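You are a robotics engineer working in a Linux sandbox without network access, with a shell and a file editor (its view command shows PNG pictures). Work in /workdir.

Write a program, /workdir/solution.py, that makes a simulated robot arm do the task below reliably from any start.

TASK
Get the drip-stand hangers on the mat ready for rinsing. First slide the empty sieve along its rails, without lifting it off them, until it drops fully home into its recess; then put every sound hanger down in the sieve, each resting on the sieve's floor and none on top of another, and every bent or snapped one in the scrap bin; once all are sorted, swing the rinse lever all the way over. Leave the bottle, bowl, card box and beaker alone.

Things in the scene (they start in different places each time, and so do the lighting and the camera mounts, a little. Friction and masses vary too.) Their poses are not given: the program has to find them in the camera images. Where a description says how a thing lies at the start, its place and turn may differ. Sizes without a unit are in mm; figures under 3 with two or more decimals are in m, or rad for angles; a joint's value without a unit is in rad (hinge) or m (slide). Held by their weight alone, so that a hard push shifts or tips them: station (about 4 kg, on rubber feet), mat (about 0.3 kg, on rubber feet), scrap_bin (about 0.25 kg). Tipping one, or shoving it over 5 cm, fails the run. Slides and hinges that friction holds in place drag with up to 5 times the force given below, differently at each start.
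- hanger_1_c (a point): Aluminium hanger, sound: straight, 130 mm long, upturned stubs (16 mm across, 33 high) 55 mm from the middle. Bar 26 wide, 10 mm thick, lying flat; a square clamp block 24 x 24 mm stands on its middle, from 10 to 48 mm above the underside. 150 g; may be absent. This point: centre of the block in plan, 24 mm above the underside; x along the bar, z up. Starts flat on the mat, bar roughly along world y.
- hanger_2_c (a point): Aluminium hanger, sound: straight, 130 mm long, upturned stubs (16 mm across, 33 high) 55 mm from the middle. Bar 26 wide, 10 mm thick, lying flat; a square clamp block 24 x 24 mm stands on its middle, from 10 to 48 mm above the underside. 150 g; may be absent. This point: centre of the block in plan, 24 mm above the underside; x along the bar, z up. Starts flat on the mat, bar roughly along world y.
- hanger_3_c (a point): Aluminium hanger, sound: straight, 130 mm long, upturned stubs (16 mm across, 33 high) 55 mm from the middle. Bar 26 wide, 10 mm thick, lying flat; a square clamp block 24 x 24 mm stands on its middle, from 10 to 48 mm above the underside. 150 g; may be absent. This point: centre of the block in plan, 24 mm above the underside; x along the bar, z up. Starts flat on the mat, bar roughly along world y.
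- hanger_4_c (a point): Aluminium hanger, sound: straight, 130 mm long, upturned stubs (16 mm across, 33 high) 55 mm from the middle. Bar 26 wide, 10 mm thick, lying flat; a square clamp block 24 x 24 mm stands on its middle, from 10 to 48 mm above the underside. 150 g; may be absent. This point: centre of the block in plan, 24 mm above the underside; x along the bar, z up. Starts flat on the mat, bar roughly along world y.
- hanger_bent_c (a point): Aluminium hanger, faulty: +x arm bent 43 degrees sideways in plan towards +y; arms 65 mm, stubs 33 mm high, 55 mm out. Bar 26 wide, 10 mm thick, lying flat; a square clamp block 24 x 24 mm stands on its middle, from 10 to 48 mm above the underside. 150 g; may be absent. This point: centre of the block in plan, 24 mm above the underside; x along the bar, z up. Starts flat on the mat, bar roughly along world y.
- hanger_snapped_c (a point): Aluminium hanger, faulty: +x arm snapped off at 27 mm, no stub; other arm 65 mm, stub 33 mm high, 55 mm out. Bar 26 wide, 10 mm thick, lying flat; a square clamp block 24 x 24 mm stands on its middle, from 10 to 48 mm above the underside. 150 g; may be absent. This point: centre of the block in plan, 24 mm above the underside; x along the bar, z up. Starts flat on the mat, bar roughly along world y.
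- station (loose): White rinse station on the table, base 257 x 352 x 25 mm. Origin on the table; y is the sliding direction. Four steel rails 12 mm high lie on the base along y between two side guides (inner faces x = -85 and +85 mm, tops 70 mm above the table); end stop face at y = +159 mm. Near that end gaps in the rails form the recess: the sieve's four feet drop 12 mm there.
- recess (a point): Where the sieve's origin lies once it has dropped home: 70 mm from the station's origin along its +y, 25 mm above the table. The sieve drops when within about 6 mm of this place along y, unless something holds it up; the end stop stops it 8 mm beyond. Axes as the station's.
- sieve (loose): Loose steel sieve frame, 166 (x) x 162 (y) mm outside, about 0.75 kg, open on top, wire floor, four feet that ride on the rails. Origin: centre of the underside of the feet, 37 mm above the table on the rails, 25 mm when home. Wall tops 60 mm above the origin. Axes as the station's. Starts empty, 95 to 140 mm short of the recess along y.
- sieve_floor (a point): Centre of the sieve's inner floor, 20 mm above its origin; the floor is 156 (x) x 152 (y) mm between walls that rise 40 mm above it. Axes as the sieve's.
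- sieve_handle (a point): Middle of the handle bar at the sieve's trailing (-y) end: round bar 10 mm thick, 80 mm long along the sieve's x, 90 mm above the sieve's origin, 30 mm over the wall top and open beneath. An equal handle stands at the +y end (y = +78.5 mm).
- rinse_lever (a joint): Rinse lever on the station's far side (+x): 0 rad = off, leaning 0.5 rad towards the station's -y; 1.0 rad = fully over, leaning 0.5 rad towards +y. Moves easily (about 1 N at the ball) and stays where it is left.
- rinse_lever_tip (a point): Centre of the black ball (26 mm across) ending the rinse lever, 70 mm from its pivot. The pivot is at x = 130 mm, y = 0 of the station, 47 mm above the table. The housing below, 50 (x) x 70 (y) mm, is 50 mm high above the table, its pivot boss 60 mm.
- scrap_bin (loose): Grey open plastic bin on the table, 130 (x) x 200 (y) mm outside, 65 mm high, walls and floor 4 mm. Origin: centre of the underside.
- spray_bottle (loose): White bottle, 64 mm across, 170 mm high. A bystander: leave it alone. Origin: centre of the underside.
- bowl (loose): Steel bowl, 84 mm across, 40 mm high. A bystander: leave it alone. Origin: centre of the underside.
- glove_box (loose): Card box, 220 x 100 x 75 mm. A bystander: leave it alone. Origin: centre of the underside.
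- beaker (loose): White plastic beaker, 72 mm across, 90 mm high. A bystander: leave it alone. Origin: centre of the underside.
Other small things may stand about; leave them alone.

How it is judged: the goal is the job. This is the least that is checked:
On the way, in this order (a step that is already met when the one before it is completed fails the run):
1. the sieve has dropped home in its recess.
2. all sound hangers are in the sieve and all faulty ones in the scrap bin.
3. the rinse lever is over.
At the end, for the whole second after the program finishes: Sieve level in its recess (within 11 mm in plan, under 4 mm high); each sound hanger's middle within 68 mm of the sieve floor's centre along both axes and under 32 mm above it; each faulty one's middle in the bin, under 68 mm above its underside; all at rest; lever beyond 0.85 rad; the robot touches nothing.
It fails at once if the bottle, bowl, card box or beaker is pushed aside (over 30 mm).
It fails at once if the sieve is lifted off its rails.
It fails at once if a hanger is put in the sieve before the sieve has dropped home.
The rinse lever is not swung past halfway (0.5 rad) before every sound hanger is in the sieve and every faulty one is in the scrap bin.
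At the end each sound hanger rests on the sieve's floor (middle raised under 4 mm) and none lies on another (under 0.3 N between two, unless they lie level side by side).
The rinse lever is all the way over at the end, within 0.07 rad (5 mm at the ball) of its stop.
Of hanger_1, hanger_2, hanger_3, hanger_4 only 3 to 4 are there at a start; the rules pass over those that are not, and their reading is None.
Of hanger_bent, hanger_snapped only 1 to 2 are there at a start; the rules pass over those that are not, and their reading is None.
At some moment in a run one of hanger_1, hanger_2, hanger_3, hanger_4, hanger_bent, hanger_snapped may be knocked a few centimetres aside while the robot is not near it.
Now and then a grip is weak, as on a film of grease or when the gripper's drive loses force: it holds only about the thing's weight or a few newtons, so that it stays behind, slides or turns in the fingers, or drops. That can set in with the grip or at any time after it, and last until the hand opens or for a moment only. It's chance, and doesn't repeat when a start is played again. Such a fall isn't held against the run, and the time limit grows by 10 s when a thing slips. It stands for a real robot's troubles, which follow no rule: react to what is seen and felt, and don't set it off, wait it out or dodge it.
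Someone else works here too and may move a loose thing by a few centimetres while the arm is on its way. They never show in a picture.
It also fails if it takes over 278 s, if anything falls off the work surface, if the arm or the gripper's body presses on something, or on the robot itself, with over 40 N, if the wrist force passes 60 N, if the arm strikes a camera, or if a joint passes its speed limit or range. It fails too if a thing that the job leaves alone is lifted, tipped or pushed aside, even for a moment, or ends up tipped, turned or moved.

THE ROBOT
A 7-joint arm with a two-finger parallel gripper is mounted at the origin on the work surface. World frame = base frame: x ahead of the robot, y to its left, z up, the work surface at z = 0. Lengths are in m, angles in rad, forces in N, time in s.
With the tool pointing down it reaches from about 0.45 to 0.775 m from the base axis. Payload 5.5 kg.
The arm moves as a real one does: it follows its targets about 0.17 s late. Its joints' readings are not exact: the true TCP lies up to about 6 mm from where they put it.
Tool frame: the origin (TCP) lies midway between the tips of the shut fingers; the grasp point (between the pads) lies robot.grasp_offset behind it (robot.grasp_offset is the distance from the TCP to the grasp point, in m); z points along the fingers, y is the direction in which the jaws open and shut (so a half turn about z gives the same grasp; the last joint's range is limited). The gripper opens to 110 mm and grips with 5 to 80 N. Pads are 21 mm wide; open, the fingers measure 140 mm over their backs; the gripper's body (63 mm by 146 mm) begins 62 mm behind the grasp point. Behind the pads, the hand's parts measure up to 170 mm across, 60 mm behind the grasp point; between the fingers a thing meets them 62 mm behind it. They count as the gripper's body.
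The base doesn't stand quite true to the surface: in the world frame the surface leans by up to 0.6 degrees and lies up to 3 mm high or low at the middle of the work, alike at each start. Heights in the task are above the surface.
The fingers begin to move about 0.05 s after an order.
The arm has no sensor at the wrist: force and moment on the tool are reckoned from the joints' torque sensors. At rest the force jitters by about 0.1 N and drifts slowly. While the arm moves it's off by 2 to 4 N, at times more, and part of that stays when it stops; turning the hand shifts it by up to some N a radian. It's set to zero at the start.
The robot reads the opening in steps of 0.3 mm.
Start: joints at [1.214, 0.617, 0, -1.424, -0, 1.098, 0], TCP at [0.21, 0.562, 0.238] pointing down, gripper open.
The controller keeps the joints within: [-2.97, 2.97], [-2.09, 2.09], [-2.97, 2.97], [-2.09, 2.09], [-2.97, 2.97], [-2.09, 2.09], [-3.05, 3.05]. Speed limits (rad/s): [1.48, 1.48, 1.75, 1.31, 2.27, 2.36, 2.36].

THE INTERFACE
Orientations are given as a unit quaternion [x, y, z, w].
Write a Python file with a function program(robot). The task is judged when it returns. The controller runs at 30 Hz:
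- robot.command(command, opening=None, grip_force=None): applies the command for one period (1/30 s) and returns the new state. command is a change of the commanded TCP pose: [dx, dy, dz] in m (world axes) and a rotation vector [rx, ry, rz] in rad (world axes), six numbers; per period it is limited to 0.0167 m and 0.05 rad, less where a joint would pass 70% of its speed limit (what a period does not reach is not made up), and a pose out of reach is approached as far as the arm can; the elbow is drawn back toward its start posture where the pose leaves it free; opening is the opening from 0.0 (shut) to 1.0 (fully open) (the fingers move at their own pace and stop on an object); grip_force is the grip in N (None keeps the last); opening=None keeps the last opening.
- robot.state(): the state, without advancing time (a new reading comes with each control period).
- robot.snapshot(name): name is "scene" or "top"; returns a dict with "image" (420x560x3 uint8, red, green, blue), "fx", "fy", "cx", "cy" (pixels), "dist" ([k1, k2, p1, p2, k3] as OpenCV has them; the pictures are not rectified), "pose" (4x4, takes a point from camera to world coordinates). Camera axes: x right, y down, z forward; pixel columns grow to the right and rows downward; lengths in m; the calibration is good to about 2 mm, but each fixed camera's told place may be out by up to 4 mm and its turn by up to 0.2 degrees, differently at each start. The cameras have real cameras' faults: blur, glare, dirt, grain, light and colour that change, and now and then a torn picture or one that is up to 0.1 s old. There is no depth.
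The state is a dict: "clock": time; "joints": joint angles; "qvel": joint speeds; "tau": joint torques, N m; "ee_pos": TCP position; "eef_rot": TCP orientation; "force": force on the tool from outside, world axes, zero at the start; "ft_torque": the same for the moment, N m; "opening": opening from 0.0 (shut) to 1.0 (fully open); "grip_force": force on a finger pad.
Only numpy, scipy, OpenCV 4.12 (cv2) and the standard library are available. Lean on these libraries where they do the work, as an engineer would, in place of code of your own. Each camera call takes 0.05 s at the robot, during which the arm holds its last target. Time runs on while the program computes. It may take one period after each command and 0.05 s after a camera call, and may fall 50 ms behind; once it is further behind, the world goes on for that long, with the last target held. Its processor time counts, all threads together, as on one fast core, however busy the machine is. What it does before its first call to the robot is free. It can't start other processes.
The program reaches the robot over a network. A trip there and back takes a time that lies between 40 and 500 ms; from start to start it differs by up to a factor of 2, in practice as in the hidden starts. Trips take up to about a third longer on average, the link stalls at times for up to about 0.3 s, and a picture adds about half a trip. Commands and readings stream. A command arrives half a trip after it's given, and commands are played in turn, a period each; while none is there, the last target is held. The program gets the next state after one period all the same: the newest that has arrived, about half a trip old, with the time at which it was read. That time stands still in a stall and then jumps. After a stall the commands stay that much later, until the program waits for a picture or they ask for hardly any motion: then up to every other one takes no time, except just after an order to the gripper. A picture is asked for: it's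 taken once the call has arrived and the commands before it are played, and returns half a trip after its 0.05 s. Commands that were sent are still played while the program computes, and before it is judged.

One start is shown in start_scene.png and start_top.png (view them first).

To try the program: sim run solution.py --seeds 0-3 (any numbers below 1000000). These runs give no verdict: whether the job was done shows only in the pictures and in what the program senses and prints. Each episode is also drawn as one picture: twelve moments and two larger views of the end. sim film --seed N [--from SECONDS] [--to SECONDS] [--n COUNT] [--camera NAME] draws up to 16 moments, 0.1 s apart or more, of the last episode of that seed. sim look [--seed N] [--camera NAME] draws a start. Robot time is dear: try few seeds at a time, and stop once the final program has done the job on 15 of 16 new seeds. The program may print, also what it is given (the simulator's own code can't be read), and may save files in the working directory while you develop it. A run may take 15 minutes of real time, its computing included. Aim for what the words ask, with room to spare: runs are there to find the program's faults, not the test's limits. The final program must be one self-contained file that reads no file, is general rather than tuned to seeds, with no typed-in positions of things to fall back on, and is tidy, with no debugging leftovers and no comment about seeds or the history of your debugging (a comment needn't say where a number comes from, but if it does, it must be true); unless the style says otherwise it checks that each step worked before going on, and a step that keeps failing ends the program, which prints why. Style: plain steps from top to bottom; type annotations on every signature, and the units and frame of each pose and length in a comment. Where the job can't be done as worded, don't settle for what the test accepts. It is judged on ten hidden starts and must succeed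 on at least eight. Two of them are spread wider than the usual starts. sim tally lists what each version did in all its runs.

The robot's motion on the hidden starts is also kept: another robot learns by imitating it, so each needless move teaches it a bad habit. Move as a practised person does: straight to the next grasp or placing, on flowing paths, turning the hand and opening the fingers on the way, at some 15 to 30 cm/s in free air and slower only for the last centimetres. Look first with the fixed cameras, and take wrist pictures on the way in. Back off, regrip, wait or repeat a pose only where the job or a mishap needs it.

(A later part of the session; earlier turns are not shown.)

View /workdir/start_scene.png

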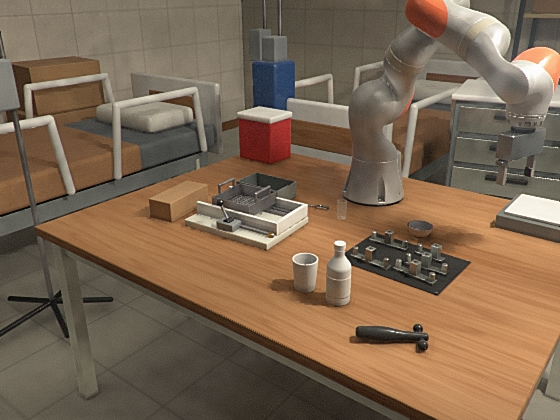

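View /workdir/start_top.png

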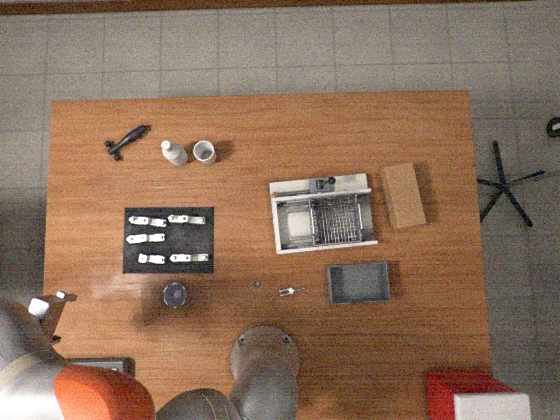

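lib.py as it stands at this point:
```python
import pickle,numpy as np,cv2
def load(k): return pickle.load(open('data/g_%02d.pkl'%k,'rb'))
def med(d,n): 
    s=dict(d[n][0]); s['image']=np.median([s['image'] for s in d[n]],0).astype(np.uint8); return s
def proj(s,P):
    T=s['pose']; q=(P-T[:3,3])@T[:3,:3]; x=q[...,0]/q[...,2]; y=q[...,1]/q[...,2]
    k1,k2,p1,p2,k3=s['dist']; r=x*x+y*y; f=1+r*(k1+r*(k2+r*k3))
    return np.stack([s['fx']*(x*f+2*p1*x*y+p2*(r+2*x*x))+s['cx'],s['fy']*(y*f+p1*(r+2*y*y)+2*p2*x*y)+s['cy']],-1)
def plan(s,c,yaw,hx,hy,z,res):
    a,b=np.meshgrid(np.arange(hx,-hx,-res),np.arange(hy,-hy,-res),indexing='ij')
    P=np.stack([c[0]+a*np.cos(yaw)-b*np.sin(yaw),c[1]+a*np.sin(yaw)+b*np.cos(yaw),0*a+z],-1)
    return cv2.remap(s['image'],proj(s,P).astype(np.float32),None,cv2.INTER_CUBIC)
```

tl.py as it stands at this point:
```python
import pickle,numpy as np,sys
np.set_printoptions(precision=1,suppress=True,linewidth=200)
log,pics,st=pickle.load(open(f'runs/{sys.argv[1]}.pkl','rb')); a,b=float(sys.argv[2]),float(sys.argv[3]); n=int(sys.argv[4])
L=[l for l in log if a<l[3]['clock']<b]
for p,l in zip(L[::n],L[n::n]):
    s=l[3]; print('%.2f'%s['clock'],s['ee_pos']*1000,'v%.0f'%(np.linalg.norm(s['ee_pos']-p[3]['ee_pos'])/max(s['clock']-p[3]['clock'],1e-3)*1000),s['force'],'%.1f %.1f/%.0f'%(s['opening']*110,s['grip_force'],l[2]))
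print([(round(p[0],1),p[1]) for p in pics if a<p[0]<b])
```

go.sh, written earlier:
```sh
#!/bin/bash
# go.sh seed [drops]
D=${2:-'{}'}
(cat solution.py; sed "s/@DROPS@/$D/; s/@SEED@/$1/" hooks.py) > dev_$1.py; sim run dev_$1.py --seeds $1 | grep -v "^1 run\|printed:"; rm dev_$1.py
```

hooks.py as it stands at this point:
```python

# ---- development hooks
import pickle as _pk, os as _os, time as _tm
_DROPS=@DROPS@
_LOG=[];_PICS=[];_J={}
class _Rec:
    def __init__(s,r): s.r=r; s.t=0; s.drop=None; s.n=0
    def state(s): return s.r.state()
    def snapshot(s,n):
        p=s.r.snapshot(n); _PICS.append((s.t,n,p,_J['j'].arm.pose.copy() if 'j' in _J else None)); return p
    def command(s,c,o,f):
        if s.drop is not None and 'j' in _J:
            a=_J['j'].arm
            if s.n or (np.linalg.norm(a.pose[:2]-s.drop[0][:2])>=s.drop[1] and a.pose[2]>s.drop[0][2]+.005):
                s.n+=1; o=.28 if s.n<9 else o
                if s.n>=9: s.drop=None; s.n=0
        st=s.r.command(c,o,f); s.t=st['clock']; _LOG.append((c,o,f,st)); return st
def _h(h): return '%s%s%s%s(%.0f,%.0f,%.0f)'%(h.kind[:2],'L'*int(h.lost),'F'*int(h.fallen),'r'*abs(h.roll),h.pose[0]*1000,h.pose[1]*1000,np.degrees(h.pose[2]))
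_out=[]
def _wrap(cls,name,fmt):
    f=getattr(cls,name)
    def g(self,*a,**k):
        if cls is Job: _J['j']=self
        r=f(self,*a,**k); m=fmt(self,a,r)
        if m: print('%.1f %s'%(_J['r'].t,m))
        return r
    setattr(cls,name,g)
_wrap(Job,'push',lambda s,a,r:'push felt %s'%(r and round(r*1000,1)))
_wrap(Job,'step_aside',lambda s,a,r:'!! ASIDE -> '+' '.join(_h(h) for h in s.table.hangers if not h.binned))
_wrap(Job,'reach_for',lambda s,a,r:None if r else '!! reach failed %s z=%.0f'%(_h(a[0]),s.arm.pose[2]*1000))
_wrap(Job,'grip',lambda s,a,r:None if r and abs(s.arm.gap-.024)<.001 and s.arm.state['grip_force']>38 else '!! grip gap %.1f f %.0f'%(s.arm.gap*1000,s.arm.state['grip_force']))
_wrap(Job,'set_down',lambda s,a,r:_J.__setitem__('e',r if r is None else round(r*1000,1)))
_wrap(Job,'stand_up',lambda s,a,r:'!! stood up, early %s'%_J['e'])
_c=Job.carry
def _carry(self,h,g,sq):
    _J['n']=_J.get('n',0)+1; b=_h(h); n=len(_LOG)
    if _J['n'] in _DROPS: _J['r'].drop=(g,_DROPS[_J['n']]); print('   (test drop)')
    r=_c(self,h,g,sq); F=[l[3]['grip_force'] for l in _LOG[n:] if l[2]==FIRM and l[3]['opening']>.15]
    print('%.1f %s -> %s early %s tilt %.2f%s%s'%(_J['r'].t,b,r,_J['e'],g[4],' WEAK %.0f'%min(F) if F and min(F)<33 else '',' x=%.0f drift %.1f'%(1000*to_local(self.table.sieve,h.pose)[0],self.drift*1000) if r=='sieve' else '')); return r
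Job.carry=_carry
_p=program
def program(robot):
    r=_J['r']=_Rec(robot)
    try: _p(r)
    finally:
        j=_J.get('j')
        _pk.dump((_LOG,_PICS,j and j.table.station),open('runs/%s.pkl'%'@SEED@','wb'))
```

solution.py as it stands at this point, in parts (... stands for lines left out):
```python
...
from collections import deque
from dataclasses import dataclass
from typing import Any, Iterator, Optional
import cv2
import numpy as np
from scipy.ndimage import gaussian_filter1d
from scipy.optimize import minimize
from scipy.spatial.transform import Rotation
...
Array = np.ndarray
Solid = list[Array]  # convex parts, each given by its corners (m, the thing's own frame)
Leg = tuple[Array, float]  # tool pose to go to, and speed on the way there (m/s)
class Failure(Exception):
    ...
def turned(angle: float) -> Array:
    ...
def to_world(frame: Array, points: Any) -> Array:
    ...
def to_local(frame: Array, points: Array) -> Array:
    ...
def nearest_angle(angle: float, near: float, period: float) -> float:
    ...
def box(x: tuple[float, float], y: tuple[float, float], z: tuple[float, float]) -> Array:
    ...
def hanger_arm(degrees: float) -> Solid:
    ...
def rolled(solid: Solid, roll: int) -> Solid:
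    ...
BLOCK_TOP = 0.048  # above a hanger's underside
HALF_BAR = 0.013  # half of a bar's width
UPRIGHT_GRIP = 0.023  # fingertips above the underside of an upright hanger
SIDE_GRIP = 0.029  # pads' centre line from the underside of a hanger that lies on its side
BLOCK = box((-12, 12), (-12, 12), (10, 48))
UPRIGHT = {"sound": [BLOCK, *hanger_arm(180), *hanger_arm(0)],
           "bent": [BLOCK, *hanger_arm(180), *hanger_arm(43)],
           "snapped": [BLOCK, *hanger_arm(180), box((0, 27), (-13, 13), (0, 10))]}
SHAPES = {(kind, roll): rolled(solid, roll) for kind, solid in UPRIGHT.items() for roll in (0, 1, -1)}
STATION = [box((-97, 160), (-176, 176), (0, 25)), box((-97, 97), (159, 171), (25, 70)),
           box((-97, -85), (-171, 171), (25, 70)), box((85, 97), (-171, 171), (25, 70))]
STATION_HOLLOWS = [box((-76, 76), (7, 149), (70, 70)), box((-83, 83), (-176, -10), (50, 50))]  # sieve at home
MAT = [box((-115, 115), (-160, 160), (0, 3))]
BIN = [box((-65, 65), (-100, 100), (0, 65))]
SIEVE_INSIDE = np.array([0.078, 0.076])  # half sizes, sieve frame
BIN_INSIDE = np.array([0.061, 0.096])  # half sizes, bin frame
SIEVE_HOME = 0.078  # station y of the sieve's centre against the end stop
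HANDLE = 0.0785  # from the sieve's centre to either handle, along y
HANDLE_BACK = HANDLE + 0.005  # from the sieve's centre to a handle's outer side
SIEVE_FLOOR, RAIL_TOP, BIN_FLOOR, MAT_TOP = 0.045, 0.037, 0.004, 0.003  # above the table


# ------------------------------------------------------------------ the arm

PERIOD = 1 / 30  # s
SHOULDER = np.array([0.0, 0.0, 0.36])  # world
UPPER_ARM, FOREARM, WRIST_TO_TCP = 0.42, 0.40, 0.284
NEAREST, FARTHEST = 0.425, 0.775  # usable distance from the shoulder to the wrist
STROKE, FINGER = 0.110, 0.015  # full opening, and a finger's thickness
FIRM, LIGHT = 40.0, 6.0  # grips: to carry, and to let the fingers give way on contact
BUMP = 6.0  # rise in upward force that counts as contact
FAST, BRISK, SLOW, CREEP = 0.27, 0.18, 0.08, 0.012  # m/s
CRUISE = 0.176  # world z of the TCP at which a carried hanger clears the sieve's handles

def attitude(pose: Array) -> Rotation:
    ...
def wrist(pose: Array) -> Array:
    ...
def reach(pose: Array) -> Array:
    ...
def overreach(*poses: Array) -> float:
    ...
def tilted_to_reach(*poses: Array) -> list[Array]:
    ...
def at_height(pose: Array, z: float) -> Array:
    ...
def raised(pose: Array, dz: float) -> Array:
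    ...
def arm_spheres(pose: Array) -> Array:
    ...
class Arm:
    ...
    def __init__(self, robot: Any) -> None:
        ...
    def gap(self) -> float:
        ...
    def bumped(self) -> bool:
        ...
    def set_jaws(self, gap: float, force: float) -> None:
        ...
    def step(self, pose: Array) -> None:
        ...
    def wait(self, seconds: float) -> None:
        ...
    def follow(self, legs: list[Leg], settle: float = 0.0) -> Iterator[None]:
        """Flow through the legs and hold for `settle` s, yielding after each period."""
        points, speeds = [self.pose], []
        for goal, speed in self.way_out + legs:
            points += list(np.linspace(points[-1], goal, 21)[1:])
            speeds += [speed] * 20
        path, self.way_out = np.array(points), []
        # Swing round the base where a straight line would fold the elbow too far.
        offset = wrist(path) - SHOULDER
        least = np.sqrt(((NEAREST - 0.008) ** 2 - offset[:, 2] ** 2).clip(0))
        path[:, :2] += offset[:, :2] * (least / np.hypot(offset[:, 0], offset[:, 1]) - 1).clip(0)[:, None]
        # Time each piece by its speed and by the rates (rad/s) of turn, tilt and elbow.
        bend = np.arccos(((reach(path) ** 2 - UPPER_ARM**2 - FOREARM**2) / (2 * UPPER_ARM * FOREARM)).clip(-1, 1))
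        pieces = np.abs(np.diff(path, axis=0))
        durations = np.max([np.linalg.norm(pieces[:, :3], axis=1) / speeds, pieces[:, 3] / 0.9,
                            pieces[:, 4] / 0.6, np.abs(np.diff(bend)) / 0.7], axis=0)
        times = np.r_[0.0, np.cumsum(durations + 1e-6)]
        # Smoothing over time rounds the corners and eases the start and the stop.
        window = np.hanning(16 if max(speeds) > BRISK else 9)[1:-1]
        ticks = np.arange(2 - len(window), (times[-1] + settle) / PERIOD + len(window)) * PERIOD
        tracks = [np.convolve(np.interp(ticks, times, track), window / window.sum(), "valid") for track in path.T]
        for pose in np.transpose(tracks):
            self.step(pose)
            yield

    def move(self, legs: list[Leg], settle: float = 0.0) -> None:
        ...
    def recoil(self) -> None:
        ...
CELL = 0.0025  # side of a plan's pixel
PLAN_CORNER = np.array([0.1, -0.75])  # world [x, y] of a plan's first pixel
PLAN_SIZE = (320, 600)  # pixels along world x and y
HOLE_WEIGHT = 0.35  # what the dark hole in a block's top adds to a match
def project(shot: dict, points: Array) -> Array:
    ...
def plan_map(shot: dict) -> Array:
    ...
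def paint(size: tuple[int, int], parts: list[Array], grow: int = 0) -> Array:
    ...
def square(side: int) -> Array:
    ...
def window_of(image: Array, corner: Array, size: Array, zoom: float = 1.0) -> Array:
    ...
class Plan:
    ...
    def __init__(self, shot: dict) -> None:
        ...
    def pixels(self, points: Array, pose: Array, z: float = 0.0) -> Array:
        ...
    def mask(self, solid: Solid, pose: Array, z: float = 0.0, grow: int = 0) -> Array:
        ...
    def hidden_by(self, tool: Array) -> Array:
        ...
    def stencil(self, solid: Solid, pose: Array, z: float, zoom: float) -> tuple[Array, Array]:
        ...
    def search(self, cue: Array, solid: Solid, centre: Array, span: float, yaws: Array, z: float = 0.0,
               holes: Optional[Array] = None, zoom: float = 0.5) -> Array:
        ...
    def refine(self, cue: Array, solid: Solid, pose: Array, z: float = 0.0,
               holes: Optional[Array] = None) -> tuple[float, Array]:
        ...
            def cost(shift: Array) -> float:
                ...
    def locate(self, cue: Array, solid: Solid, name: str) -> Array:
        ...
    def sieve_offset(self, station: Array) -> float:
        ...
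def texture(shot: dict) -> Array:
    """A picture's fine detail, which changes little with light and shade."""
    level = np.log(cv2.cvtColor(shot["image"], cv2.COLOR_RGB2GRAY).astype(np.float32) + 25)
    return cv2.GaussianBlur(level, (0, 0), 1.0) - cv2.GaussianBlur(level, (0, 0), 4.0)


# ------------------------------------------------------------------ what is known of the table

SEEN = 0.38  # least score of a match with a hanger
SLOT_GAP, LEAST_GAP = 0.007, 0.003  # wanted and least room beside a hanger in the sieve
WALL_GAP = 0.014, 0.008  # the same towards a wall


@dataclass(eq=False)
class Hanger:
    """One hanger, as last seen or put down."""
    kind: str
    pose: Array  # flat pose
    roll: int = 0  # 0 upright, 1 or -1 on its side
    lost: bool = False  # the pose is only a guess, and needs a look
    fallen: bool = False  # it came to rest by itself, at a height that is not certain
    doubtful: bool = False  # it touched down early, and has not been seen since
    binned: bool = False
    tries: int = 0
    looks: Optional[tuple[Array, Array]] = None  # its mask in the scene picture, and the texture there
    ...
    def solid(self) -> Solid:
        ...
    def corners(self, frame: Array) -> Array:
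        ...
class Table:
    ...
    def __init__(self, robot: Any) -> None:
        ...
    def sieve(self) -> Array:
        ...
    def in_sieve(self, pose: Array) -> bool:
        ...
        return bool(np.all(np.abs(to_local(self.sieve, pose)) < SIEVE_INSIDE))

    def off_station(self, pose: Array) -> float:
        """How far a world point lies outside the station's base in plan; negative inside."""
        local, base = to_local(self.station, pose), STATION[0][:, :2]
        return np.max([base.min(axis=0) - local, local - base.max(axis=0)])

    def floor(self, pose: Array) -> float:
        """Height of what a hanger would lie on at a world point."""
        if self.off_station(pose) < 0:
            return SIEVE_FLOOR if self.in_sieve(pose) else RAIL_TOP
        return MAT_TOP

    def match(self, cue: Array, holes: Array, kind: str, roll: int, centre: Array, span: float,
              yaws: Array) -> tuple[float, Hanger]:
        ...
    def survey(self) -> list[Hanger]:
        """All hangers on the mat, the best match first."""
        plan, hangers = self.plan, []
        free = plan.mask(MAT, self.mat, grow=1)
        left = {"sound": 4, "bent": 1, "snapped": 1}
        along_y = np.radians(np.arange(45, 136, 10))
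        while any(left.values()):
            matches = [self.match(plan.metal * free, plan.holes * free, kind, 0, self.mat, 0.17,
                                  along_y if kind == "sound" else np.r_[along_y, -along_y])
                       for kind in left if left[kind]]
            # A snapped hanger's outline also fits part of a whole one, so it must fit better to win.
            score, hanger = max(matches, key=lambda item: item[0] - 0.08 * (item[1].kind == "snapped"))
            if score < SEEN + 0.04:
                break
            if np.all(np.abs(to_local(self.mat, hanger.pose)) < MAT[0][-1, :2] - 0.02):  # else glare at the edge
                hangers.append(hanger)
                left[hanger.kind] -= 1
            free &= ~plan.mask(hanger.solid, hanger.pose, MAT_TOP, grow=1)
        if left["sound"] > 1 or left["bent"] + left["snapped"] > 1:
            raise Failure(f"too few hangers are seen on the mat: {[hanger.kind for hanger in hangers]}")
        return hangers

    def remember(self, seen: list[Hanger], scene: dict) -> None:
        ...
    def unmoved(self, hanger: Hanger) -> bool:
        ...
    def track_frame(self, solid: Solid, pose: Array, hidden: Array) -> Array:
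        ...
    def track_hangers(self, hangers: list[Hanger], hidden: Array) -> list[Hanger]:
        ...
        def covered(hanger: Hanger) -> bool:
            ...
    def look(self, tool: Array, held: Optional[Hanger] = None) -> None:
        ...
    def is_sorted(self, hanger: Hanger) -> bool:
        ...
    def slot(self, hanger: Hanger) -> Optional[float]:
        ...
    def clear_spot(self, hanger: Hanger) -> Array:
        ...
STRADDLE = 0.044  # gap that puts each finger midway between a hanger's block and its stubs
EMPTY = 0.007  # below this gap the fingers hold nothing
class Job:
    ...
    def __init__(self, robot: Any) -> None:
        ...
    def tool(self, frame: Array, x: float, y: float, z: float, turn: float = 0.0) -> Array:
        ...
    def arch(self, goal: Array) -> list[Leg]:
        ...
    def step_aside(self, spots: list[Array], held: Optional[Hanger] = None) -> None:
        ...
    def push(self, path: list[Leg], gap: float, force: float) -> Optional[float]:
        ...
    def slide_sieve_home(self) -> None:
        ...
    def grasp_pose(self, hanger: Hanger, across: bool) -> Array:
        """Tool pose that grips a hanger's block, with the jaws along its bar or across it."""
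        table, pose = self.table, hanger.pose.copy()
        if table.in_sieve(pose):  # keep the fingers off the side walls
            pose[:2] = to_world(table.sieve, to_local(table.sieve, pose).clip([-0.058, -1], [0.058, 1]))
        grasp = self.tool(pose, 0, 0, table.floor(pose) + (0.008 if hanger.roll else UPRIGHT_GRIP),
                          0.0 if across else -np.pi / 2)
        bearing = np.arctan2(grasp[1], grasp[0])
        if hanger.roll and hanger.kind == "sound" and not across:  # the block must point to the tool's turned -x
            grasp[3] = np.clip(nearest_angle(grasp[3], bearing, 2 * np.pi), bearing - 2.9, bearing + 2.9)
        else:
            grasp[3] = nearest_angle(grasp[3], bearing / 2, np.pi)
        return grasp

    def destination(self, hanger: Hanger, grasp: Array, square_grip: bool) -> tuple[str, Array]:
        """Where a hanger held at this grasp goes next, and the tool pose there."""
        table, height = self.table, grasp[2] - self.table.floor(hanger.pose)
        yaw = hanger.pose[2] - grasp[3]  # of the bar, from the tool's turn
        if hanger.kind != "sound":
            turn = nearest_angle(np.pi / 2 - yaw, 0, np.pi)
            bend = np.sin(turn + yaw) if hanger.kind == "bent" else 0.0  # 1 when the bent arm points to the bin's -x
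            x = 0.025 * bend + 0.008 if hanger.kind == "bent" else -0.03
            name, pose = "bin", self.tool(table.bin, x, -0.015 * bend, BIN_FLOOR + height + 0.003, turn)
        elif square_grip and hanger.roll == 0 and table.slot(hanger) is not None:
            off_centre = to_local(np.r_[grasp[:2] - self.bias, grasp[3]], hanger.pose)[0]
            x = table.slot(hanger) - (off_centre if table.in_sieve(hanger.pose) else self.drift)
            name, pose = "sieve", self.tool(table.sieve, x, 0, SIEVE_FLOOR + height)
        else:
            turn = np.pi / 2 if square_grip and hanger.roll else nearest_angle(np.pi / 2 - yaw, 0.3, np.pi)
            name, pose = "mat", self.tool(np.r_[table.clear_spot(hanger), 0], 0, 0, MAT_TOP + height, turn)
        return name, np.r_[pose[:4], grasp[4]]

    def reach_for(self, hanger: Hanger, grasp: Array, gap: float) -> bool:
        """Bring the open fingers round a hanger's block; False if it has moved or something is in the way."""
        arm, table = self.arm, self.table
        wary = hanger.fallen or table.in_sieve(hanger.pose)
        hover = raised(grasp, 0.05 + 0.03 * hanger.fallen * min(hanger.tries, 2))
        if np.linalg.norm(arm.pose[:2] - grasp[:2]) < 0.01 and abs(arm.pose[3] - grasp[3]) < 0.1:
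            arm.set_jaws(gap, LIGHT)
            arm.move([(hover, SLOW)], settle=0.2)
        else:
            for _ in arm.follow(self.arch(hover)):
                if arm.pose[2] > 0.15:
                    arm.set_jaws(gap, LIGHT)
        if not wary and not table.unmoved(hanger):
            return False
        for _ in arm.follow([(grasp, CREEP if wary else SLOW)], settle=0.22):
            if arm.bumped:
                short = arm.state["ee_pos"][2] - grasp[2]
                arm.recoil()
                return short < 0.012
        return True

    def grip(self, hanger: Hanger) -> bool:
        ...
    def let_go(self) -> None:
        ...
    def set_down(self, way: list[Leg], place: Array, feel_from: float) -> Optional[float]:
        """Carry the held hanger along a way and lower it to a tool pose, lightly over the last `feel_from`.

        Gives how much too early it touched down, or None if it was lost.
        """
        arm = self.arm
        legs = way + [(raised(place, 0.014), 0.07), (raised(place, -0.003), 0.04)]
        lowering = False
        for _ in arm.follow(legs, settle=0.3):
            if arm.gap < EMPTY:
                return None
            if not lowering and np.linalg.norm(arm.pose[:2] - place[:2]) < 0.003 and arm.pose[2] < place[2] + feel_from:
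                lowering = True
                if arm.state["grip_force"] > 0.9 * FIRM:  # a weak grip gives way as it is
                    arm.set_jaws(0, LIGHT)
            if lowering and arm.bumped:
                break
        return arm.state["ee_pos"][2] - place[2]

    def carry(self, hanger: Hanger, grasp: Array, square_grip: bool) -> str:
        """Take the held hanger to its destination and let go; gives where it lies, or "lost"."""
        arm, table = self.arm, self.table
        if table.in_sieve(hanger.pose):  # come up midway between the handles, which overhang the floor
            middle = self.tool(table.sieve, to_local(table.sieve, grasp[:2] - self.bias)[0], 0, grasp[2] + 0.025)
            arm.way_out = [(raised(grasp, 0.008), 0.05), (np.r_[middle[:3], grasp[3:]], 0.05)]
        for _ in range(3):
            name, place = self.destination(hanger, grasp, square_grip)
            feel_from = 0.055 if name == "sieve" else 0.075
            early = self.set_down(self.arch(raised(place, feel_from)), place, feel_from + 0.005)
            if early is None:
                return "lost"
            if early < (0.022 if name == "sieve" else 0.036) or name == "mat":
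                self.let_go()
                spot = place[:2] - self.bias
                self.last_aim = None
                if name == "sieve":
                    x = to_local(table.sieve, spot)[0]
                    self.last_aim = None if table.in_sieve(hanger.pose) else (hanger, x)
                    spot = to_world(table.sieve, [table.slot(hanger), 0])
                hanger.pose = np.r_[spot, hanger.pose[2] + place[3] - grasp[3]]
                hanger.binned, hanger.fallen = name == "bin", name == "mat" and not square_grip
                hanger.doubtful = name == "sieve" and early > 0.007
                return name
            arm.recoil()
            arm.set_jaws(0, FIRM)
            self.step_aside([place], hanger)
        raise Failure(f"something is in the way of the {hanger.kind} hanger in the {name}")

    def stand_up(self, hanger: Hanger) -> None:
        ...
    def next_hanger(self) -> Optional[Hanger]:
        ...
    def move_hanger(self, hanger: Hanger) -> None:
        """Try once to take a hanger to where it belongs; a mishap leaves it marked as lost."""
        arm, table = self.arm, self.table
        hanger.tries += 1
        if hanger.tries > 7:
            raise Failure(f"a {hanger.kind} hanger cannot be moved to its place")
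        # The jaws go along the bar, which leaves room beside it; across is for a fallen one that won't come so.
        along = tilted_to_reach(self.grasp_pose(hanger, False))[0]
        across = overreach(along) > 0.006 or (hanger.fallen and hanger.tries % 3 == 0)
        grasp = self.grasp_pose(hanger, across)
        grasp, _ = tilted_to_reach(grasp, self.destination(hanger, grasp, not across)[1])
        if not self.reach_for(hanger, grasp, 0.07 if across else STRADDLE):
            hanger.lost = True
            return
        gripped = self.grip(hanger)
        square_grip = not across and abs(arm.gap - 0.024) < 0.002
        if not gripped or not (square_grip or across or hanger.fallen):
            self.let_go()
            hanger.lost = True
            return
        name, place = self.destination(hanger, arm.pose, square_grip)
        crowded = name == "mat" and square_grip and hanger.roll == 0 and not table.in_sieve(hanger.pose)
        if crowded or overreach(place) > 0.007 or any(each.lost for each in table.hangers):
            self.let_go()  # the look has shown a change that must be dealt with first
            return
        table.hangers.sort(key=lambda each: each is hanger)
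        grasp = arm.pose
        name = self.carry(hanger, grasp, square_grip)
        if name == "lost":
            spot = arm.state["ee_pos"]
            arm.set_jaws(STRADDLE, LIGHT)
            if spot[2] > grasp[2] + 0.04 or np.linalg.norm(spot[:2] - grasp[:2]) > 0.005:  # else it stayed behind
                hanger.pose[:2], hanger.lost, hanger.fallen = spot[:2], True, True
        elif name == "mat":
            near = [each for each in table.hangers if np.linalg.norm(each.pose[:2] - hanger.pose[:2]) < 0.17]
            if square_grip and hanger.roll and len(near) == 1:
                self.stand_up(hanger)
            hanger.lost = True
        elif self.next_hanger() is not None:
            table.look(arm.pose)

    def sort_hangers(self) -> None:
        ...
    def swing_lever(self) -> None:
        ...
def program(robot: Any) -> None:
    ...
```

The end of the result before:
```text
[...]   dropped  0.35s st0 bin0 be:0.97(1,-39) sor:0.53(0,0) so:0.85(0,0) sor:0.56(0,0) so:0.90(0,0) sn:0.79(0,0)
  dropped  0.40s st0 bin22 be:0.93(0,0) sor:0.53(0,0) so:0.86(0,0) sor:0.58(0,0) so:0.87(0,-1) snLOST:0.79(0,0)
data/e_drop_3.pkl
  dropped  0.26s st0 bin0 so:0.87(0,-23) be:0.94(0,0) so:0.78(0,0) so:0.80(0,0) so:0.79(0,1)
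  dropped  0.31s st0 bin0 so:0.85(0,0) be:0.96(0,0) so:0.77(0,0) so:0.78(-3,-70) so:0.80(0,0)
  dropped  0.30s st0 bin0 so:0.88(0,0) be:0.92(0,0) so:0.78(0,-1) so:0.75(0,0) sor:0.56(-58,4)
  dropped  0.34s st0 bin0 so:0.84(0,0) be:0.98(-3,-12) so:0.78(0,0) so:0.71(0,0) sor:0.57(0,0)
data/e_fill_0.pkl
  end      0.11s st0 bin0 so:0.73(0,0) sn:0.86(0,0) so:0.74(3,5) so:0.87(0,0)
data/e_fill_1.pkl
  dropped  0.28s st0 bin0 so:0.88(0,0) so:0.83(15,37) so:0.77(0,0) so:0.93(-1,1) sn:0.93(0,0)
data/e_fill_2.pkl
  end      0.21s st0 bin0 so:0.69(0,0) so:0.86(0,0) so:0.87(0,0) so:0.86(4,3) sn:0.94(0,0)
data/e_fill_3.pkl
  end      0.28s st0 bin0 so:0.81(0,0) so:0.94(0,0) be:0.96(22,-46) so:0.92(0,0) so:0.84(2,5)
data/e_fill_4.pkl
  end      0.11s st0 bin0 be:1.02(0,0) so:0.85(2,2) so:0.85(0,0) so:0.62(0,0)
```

```bash
cd /workdir; sed -i 's/score < SEEN + 0.04:/score < SEEN + 0.1:/' solution.py; ./go.sh 20 '{1:0.35,3:0.0,5:0.13}'; ./go.sh 21 '{3:0.15,5:0.2}';  ./go.sh 13 '{2:0.17,4:0.22}'
```

```text
seed 20: ran (81.36 s, 0.81 s of it while the program computed)
  peaks (forces smoothed over 0.04 s; joint_speed as a share of its limit): {'wrist_N': 23.15, 'joint_speed': 0.49}; upsets: ['scrap_bin was moved 26 mm at 4.7 s']
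    7.9 push felt -4.7
       (test drop)
    17.9 sn(425,268,96) -> lost early None tilt 0.22 WEAK 0
    19.3 !! ASIDE -> so(494,282,86) so(490,436,98) so(424,422,89) so(551,439,87) snF(342,-115,96)
    27.2 !! reach failed snF(342,-115,96) z=91
    29.1 !! ASIDE -> so(494,281,86) so(490,436,98) so(424,422,89) so(551,439,87) snF(342,-115,96)
    40.9 !! reach failed snF(342,-115,96) z=45
    43.1 !! ASIDE -> so(495,281,86) so(490,436,98) so(424,422,89) so(551,439,87) snF(342,-115,96)
    53.8 !! reach failed snF(342,-115,96) z=45
    56.0 !! ASIDE -> so(494,282,86) so(489,436,98) so(424,422,89) so(551,439,87) snF(341,-115,96)
    63.6 !! reach failed snF(341,-115,96) z=91
    65.6 !! ASIDE -> so(494,281,86) so(490,436,98) so(424,422,89) so(551,439,87) snF(342,-115,97)
    77.3 !! reach failed snF(342,-115,97) z=46
    79.5 !! ASIDE -> so(494,282,86) so(489,436,98) so(424,422,89) so(551,439,87) snF(341,-115,96)
    Stopped: a snapped hanger cannot be moved to its place.
seed 20 drawn, picture: /workdir/pics/film_33_20.png
seed 21: ran (84.1 s, 0.57 s of it while the program computed)
  peaks (forces smoothed over 0.04 s; joint_speed as a share of its limit): {'wrist_N': 17.34, 'joint_speed': 0.53}; upsets: ['hanger_1 knocked at 36.3 s']
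    7.4 push felt -11.8
    18.7 be(450,443,101) -> bin early 4.7 tilt 0.00
    28.6 so(563,309,98) -> sieve early 3.4 tilt 0.00 x=51 drift 0.0
       (test drop)
    35.6 so(522,463,108) -> lost early None tilt 0.00 WEAK 0
    37.1 !! ASIDE -> so(440,398,110) so(569,-113,89) soF(526,314,106)
    53.3 soF(526,314,106) -> sieve early 3.8 tilt 0.00 x=20 drift 2.6
       (test drop)
    60.4 so(440,398,110) -> lost early None tilt 0.00 WEAK 0
    61.9 !! ASIDE -> so(570,-113,88) so(536,-111,88) soF(469,177,102)
    77.5 soF(469,177,102) -> sieve early 2.5 tilt 0.00 x=-13 drift 2.6
    81.8 push felt 19.9
seed 21 drawn, picture: /workdir/pics/film_34_21.png
seed 13: ran (147.27 s, 0.67 s of it while the program computed)
  peaks (forces smoothed over 0.04 s; joint_speed as a share of its limit): {'wrist_N': 32.77, 'joint_speed': 0.53}; upsets: ['scrap_bin was moved 32 mm at 4.3 s', 'hanger_1 knocked at 43.4 s']
    7.1 push felt -11.2
    16.9 be(454,205,95) -> bin early 2.4 tilt 0.00
       (test drop)
    25.9 so(586,372,95) -> lost early None tilt 0.00 WEAK 0
    27.2 !! ASIDE -> so(524,216,96) so(519,373,93) so(449,354,95) soF(569,152,98)
    43.1 soF(569,152,98) -> sieve early 1.5 tilt 0.00 x=51 drift 0.0
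       (test drop)
    49.5 so(524,215,96) -> lost early None tilt 0.00 WEAK 0
    51.1 !! ASIDE -> so(532,448,91) so(449,354,95) so(541,-59,90) soF(495,-61,48)
    62.0 !! grip gap 28.1 f 40
    66.1 soF(495,-61,48) -> mat early -2.2 tilt 0.00
    68.0 !! ASIDE -> so(532,448,91) so(449,354,95) so(541,-58,90) soFr(546,216,93)
    76.2 so(532,448,91) -> sieve early 5.0 tilt 0.00 x=20 drift 3.4
    84.9 so(449,354,95) -> sieve early 3.5 tilt 0.00 x=-12 drift 4.6
    98.3 !! grip gap 47.4 f 40
    101.5 soFr(546,217,93) -> mat early -0.9 tilt 0.00
    103.6 !! ASIDE -> so(542,-58,91) so(509,-60,90) so(474,-59,91) soFr(519,287,90)
    121.5 soFr(519,287,90) -> mat early -0.7 tilt 0.00
    130.3 !! stood up, early -1.8
    132.5 !! ASIDE -> so(542,-58,91) so(509,-60,90) so(474,-59,91) so(523,288,-0)
    140.6 so(523,288,-0) -> sieve early 3.2 tilt 0.00 x=-47 drift 2.9
    144.9 push felt 20.4
seed 13 drawn, picture: /workdir/pics/film_35_13.png
```

View /workdir/pics/film_33_20.png

```bash
cd /workdir; cat > pv.py <<'E'
import pickle,sys,numpy as np,cv2
from lib import plan,proj
log,pics,st=pickle.load(open(f'runs/{sys.argv[1]}.pkl','rb')); c=np.array(eval(sys.argv[2])); ts=eval(sys.argv[3]); T=[]
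for t in ts:
    p=min((p for p in pics if p[1]=='top'),key=lambda p:abs(p[0]-t)); q=min((p for p in pics if p[1]=='scene'),key=lambda p:abs(p[0]-t))
    u=proj(q[2],np.r_[c,.04]).astype(int)
    T.append(np.vstack([plan(p[2],c,0,.13,.16,.03,.0008)[:320,:400,::-1],cv2.resize(q[2]['image'][u[1]-35:u[1]+35,u[0]-50:u[0]+50,::-1],(400,280),interpolation=cv2.INTER_CUBIC)]))
cv2.imwrite('a.png',np.hstack(T))
E
python3 pv.py 20 "(.36,-.115)" "[19.3]"; cp a.png b.png; python3 pv.py 13 "(.52,.1)" "[51.1,68,103.6,132.5]"; python3 -c "
import cv2,numpy as np; cv2.imwrite('a.png',np.hstack([cv2.imread('b.png'),cv2.imread('a.png')]))"; python3 tl.py 20 24 27.4 4;python3 tl.py 20 39.5 41 3; python3 tl.py 13 95 99 5
```

View /workdir/a.png

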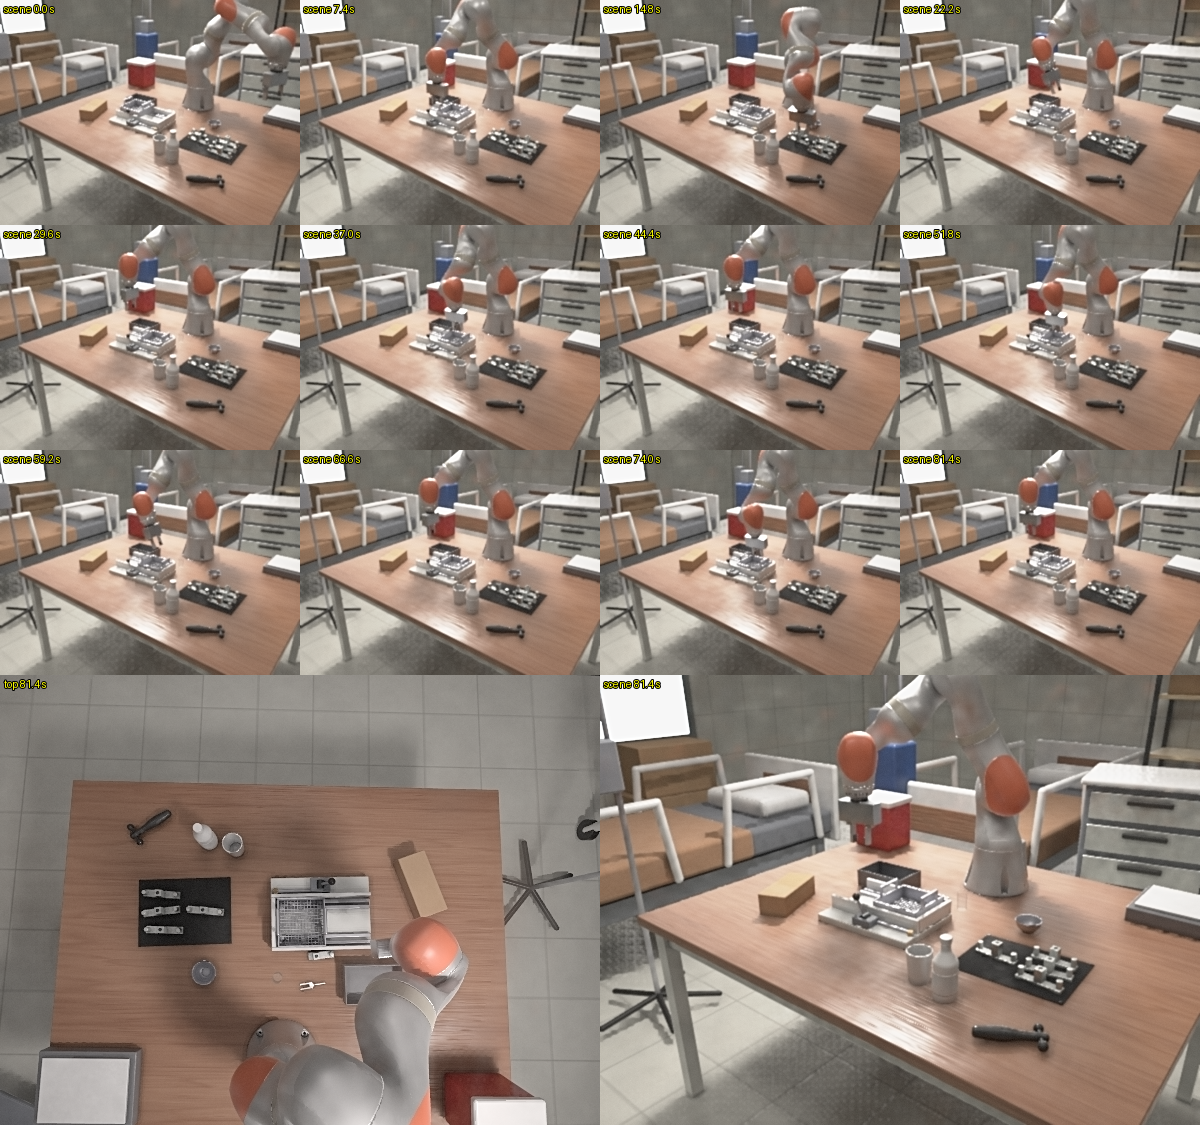

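```text
24.18 [ 341.6 -113.9  121.7] v10 [ 4.7 -9.6 -0.8] 70.0 0.0/6
24.31 [ 341.6 -113.9  120.1] v11 [ 4.8 -8.8 -0.6] 70.0 0.0/6
24.44 [ 341.6 -113.9  118.5] v12 [ 4.  -8.3 -0.8] 70.0 0.0/6
24.57 [ 341.6 -113.9  116.9] v12 [ 3.5 -7.9 -0.5] 70.0 0.0/6
24.71 [ 341.6 -114.   115.3] v12 [ 3.9 -8.4 -0.2] 70.0 0.0/6
24.84 [ 341.6 -113.9  113.7] v12 [ 3.5 -7.9 -0.1] 70.0 0.0/6
24.98 [ 341.6 -113.9  112.1] v12 [ 3.5 -8.3 -0.5] 70.0 0.0/6
25.10 [ 341.6 -113.9  110.6] v12 [ 3.4 -8.5 -1. ] 70.0 0.0/6
25.24 [ 341.6 -113.9  108.9] v12 [ 4.4 -7.3 -0.2] 70.0 0.0/6
25.38 [ 341.6 -113.9  107.3] v12 [ 4.5 -8.1 -0.3] 70.0 0.0/6
25.51 [ 341.6 -113.9  105.7] v12 [ 4.  -8.5 -0.2] 70.0 0.0/6
25.65 [ 341.6 -113.9  104. ] v12 [ 4.1 -8.6 -0.6] 70.0 0.0/6
25.77 [ 341.6 -113.9  102.5] v12 [ 4.9 -8.4 -0.3] 70.0 0.0/6
25.92 [ 341.6 -113.9  100.8] v12 [ 4.3 -9.   0.2] 70.0 0.0/6
26.04 [ 341.6 -113.9   99.3] v12 [ 4.3 -9.2  0.2] 70.0 0.0/6
26.18 [ 341.6 -113.9   97.7] v12 [ 3.7 -9.6  0.4] 70.0 0.0/6
26.31 [ 341.6 -113.9   96.1] v12 [ 4.4 -8.8  0.4] 70.0 0.0/6
26.44 [ 341.6 -113.9   94.5] v12 [ 4.4 -8.5  0.7] 70.0 0.0/6
26.57 [ 341.6 -113.9   93. ] v12 [ 4.4 -8.4  0.5] 70.0 0.0/6
26.71 [ 341.6 -113.9   91.3] v12 [ 4.6 -8.2  1.2] 70.0 0.0/6
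26.84 [ 341.6 -113.9   89.7] v12 [ 4.7 -8.7  0.8] 70.0 0.0/6
26.98 [ 341.6 -113.9   88.2] v12 [ 5.1 -8.4  3.7] 70.0 1.6/6
27.11 [ 342.1 -114.    86.7] v11 [10.5 -7.8  9.6] 70.0 4.0/6
27.24 [ 342.3 -114.1   85.2] v12 [12.5 -7.2 11.9] 70.0 5.4/6
27.38 [ 342.4 -114.1   83.6] v12 [15.  -7.7 13.2] 70.0 6.6/6
[]
39.62 [ 341.6 -113.9   55.1] v12 [ 3.2 -1.6  0.8] 44.1 0.0/6
39.73 [ 341.7 -113.9   53.9] v12 [ 3.4 -0.2  0.3] 44.1 0.0/6
39.83 [ 341.7 -113.9   52.7] v12 [ 4.1 -0.4  1.1] 44.1 0.0/6
39.92 [ 341.7 -113.9   51.5] v12 [3.7 0.1 1.1] 44.1 0.0/6
40.02 [ 341.7 -113.8   50.3] v12 [ 4.8 -0.   1. ] 44.1 0.0/6
40.12 [ 341.7 -113.9   49.2] v12 [5.1 0.3 0.7] 44.1 0.0/6
40.23 [ 341.7 -113.9   47.9] v12 [ 6.1 -0.5  0.6] 44.1 0.0/6
40.32 [ 341.7 -113.9   46.8] v12 [ 6.2 -0.9  0.6] 44.1 0.0/6
40.42 [ 341.7 -113.9   45.5] v12 [ 6.3 -0.5  1.1] 44.1 0.0/6
40.52 [ 341.7 -113.9   44.4] v12 [ 6.2 -0.7  1.4] 44.1 0.2/6
40.62 [ 341.6 -113.9   43.2] v12 [ 4.9 -0.9  2.8] 44.1 0.9/6
40.73 [ 341.5 -113.9   42. ] v12 [ 2.9 -1.   5.9] 44.1 2.1/6
40.83 [ 341.4 -113.9   40.8] v12 [ 0.6 -0.6 10.5] 44.1 3.5/6
40.92 [ 341.2 -113.9   39.6] v12 [-1.2 -1.  14.3] 44.1 4.9/6
[]
95.13 [545.6 210.8  46.1] v12 [ 0.8 -0.6  1.3] 70.0 0.0/6
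95.37 [545.6 210.8  43.3] v12 [ 1.6 -0.4  0.9] 70.0 0.0/6
95.53 [545.5 210.8  41.4] v12 [0.7 0.  1.7] 70.0 0.0/6
95.70 [545.6 210.7  39.3] v12 [ 0.9 -0.4  0.9] 70.0 0.0/6
95.87 [545.5 210.8  37.3] v12 [0.3 0.1 0.8] 70.0 0.0/6
96.03 [545.6 210.8  35.3] v12 [-0.2 -0.3  1.2] 70.0 0.0/6
96.19 [545.6 210.8  33.4] v12 [ 0.4 -0.2  1.5] 70.0 0.0/6
96.36 [545.5 210.8  31.4] v12 [ 0.9 -0.3  1. ] 70.0 0.0/6
96.53 [545.6 210.8  29.3] v12 [ 1.1 -0.7  1.6] 70.0 0.0/6
96.69 [545.5 210.8  27.4] v12 [ 0.8 -0.7  1. ] 70.0 0.0/6
96.86 [545.6 210.8  25.4] v12 [ 0.6 -0.9  1.6] 70.0 0.0/6
97.03 [545.6 210.7  23.4] v12 [ 1.9 -0.8  1.4] 70.0 0.0/6
97.20 [545.5 210.8  21.3] v12 [ 1.6 -0.9  0.4] 70.0 0.0/6
97.37 [545.6 210.8  19.3] v12 [ 1.3 -0.1  1.2] 70.0 0.0/6
97.53 [545.6 210.7  17.3] v12 [ 1.3 -0.5  2. ] 70.0 0.0/6
97.68 [545.6 210.8  15.5] v12 [1.8 0.7 2. ] 70.0 0.0/6
97.86 [545.6 210.8  13.4] v12 [ 2.5 -0.4  1.8] 70.0 0.0/6
98.03 [545.6 210.8  11.7] v10 [ 1.7 -0.1  2. ] 70.0 0.0/40
98.40 [545.6 210.8  11. ] v2 [ 0.2 -0.1  5.4] 47.4 40.0/40
98.58 [545.5 210.7  11.1] v1 [1.5 0.3 0.8] 47.4 39.9/40
98.73 [545.4 210.7  15.5] v27 [ 1.7 -0.2 -2.5] 47.4 39.9/40
98.91 [545.5 210.8  34.5] v109 [ 1.8 -0.8 -3.6] 47.4 39.9/40
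[(98.0, 'top')]
```

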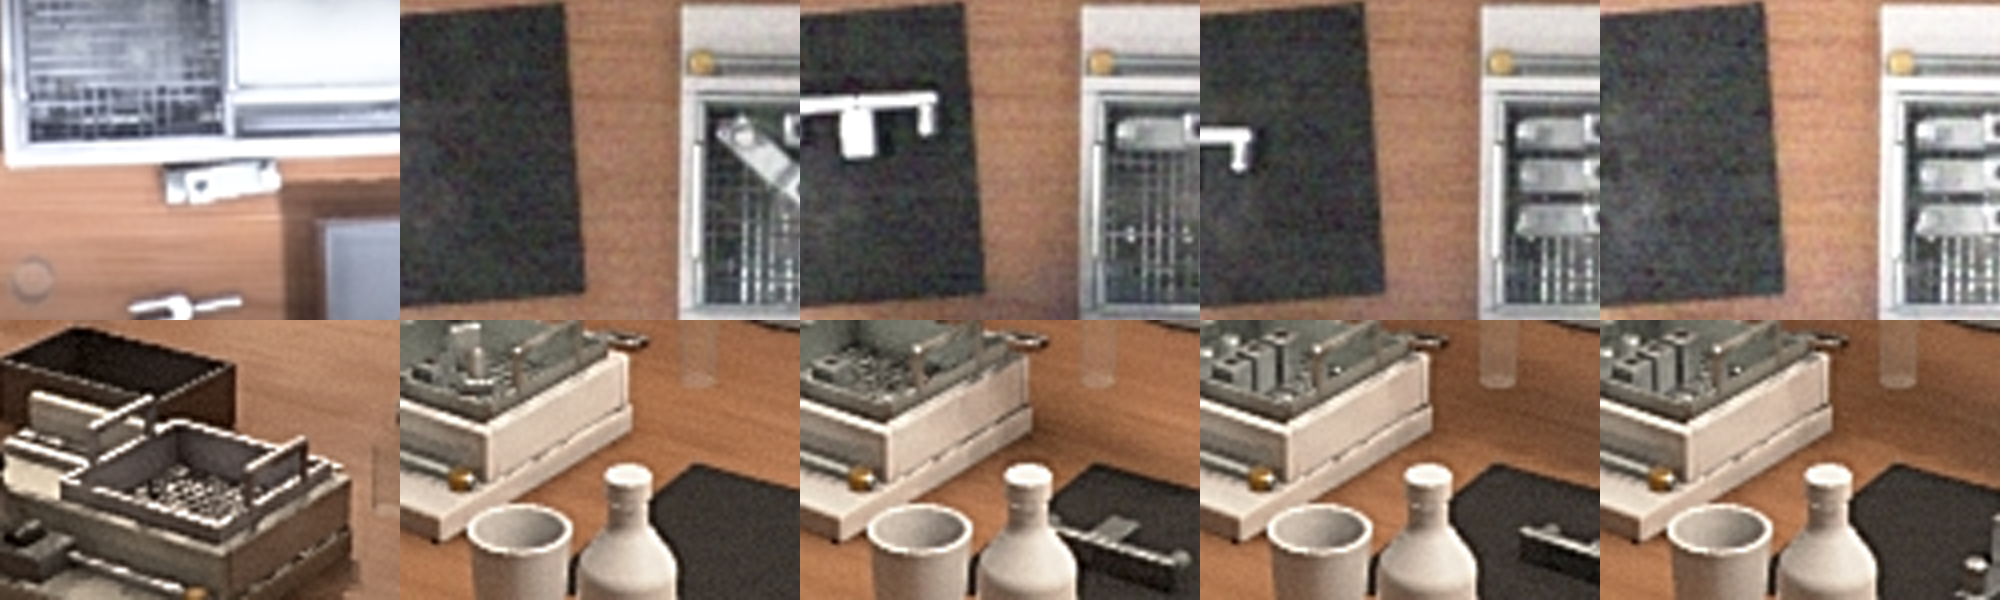

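```bash
cd /workdir; python3 - <<'E'
s=open('solution.py').read()
def R(a,b):
    global s
    assert a in s,a
    s=s.replace(a,b)
R("NEAREST, FARTHEST = 0.425, 0.775","NEAREST, FARTHEST = 0.422, 0.775")
R("(NEAREST - 0.008)","(NEAREST - 0.006)")
R("overreach(along) > 0.006","overreach(along) > 0.005")
R("overreach(place) > 0.007","overreach(place) > 0.005")
R('''    tries: int = 0
''','''    tries: int = 0  # times it was reached for
    misses: int = 0  # of those, the latest ones in a row that gave no grip
''')
R('''    def floor(self''','''    def wall_distance(self, point: Array) -> float:
        """Distance in plan from a world point to the nearest wall of the sieve, the station or the bin."""
        if self.in_sieve(point):
            return (SIEVE_INSIDE - np.abs(to_local(self.sieve, point))).min()
        return min(abs(self.off_station(point)), abs((np.abs(to_local(self.bin, point)) - BIN_INSIDE - 0.004).max()))

    def floor(self''')
a=s.index("        table, pose = self.table, hanger.pose.copy()"); b=s.index("        bearing = ")
s=s[:a]+'''        table, pose = self.table, hanger.pose
        # Beside a wall, grip a little off centre; beyond the mat's far row, lean away from what may stand there.
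        side = max((0, 0.003, -0.003, 0.006, -0.006, 0.009, -0.009),
                   key=lambda y: min(table.wall_distance(to_world(pose, [0, y])), 0.024))
        height = table.floor(pose) + (0.008 if hanger.roll else UPRIGHT_GRIP)
        grasp = self.tool(pose, 0, side, height, 0.0 if across else -np.pi / 2)
'''+s[b:]
R('''            grasp[3] = nearest_angle(grasp[3], bearing / 2, np.pi)
''','''            grasp[3] = nearest_angle(grasp[3], bearing / 2, np.pi)
        if table.off_station(pose) > 0.05 and to_local(table.mat, pose)[0] > 0.09:
            grasp[4] = -0.16 * np.cos(grasp[3])
''')
R('''            name, pose = "bin", self.tool(table.bin, x, -0.015 * bend, BIN_FLOOR + height + 0.003, turn)
        elif square_grip''','''            return "bin", tilted_to_reach(self.tool(table.bin, x, -0.015 * bend, BIN_FLOOR + height + 0.003, turn))[0]
        if square_grip''')
R('''x = table.slot(hanger) - (off_centre if table.in_sieve(hanger.pose) else self.drift)''','''x = table.slot(hanger) - off_centre - (0.0 if table.in_sieve(hanger.pose) else self.drift)''')
R('''        grasp, _ = tilted_to_reach(grasp, self.destination(hanger, grasp, not across)[1])
''','''        name, place = self.destination(hanger, grasp, not across)
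        grasp = (tilted_to_reach(grasp) if name == "bin" else tilted_to_reach(grasp, place))[0]  # keeps it level
''')
R("0.03 * hanger.fallen * min(hanger.tries, 2)","0.025 * hanger.fallen * min(hanger.misses, 2)")
R("(hanger.fallen and hanger.tries % 3 == 0)","(hanger.fallen and hanger.misses % 2 == 0)")
R('''        hanger.tries += 1
        if hanger.tries > 7:''','''        hanger.tries += 1
        hanger.misses += 1
        if hanger.tries > 9 or hanger.misses > 5:''')
R('''        name, place = self.destination(hanger, arm.pose, square_grip)
''','''        hanger.misses = 0
        name, place = self.destination(hanger, arm.pose, square_grip)
''')
R('''        lowering = False
        for _ in arm.follow(legs, settle=0.3):
            if arm.gap < EMPTY:
                return None
''','''        lowering, width = False, arm.gap
        for _ in arm.follow(legs, settle=0.3):
            if arm.gap < width - 0.003 and arm.state["grip_force"] < 0.5 or arm.gap < EMPTY:
                arm.set_jaws(max(STRADDLE, width + 0.02), LIGHT)
                if lowering:
                    arm.recoil()
                return None
''')
R('''            spot = arm.state["ee_pos"]
            arm.set_jaws(STRADDLE, LIGHT)
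''','''            spot = arm.state["ee_pos"]
''')
R('''                    self.last_aim = None if table.in_sieve(hanger.pose) else (hanger, x)
''','''                    self.last_aim = None if table.in_sieve(hanger.pose) or hanger.fallen else (hanger, x)
''')
open('solution.py','w').write(s)
h=open('hooks.py').read()
h=h.replace("_p=program\n","""if 'slots' in _DROPS:
    _sl=Table.slot
    def _slot(self,h):
        n=sum(self.in_sieve(o.pose) for o in self.hangers if o is not h)
        return _DROPS['slots'][n] if n<len(_DROPS['slots']) and not self.in_sieve(h.pose) and not _J.get('full') else (_J.__setitem__('full',n>=len(_DROPS['slots']) or _J.get('full')),_sl(self,h))[1]
    Table.slot=_slot
_p=program
""")
h=h.replace("a.pose[2]>s.drop[0][2]+.005):","a.pose[2]>s.drop[0][2]+.005 if s.drop[1]>=0 else f==LIGHT and a.pose[2]<-s.drop[1]):")
open('hooks.py','w').write(h)
E
./go.sh 20 '{1:0.35,3:0.0,5:0.13}'; ./go.sh 4 '{"slots":[0.04,-0.005,-0.048]}'; ./go.sh 22 '{1:-0.1,3:-0.115,4:-0.10,5:0.3}'
```

```text
seed 20: stopped at 25.47 s: the force at the wrist passed 60 N (25.47 s, 0.46 s of it while the program computed)
  peaks (forces smoothed over 0.04 s; joint_speed as a share of its limit): {'wrist_N': 60.65, 'joint_speed': 0.48}; upsets: ['scrap_bin was moved 26 mm at 4.5 s']
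    7.7 push felt -4.6
       (test drop)
    15.1 sn(425,268,96) -> lost early None tilt 0.00 WEAK 0
    16.4 !! ASIDE -> so(494,282,86) so(489,436,98) so(424,422,89) so(551,439,87) snF(274,-142,249)
seed 20 drawn, picture: /workdir/pics/film_36_20.png
seed 4: ran (92.77 s, 0.36 s of it while the program computed)
  peaks (forces smoothed over 0.04 s; joint_speed as a share of its limit): {'wrist_N': 16.81, 'joint_speed': 0.53}
    7.3 push felt -10.1
    16.9 sn(422,250,102) -> bin early 2.6 tilt 0.00
    28.5 be(413,405,98) -> bin early 7.6 tilt 0.00
    38.1 so(555,254,103) -> sieve early 1.7 tilt 0.00 x=40 drift 0.0
    47.0 so(548,413,98) -> sieve early 3.7 tilt 0.00 x=-5 drift 1.8
    54.8 so(492,259,89) -> sieve early 1.5 tilt 0.00 x=-48 drift 3.2
    64.7 so(615,4,88) -> sieve early -0.4 tilt 0.00 x=51 drift 3.2
    74.7 so(569,6,88) -> sieve early -0.6 tilt 0.00 x=18 drift 3.2
    80.1 so(475,404,93) -> lost early None tilt 0.00 WEAK 6
    86.2 so(475,404,93) -> sieve early 3.4 tilt 0.00 x=-16 drift 3.2
    90.5 push felt 20.9
seed 4 drawn, picture: /workdir/pics/film_37_4.png
seed 22: stopped at 36.91 s: the force at the wrist passed 60 N (36.91 s, 0.55 s of it while the program computed)
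  peaks (forces smoothed over 0.04 s; joint_speed as a share of its limit): {'wrist_N': 64.9, 'joint_speed': 0.51}
    7.5 push felt -7.4
       (test drop)
    17.9 sn(515,458,91) -> lost early None tilt 0.00
    20.3 !! ASIDE -> so(445,298,95) so(383,454,88) so(379,303,88) so(518,302,93) snF(244,-333,86)
    28.6 so(518,302,93) -> sieve early 2.9 tilt 0.00 x=51 drift 0.0
       (test drop)
seed 22 drawn, picture: /workdir/pics/film_38_22.png
```

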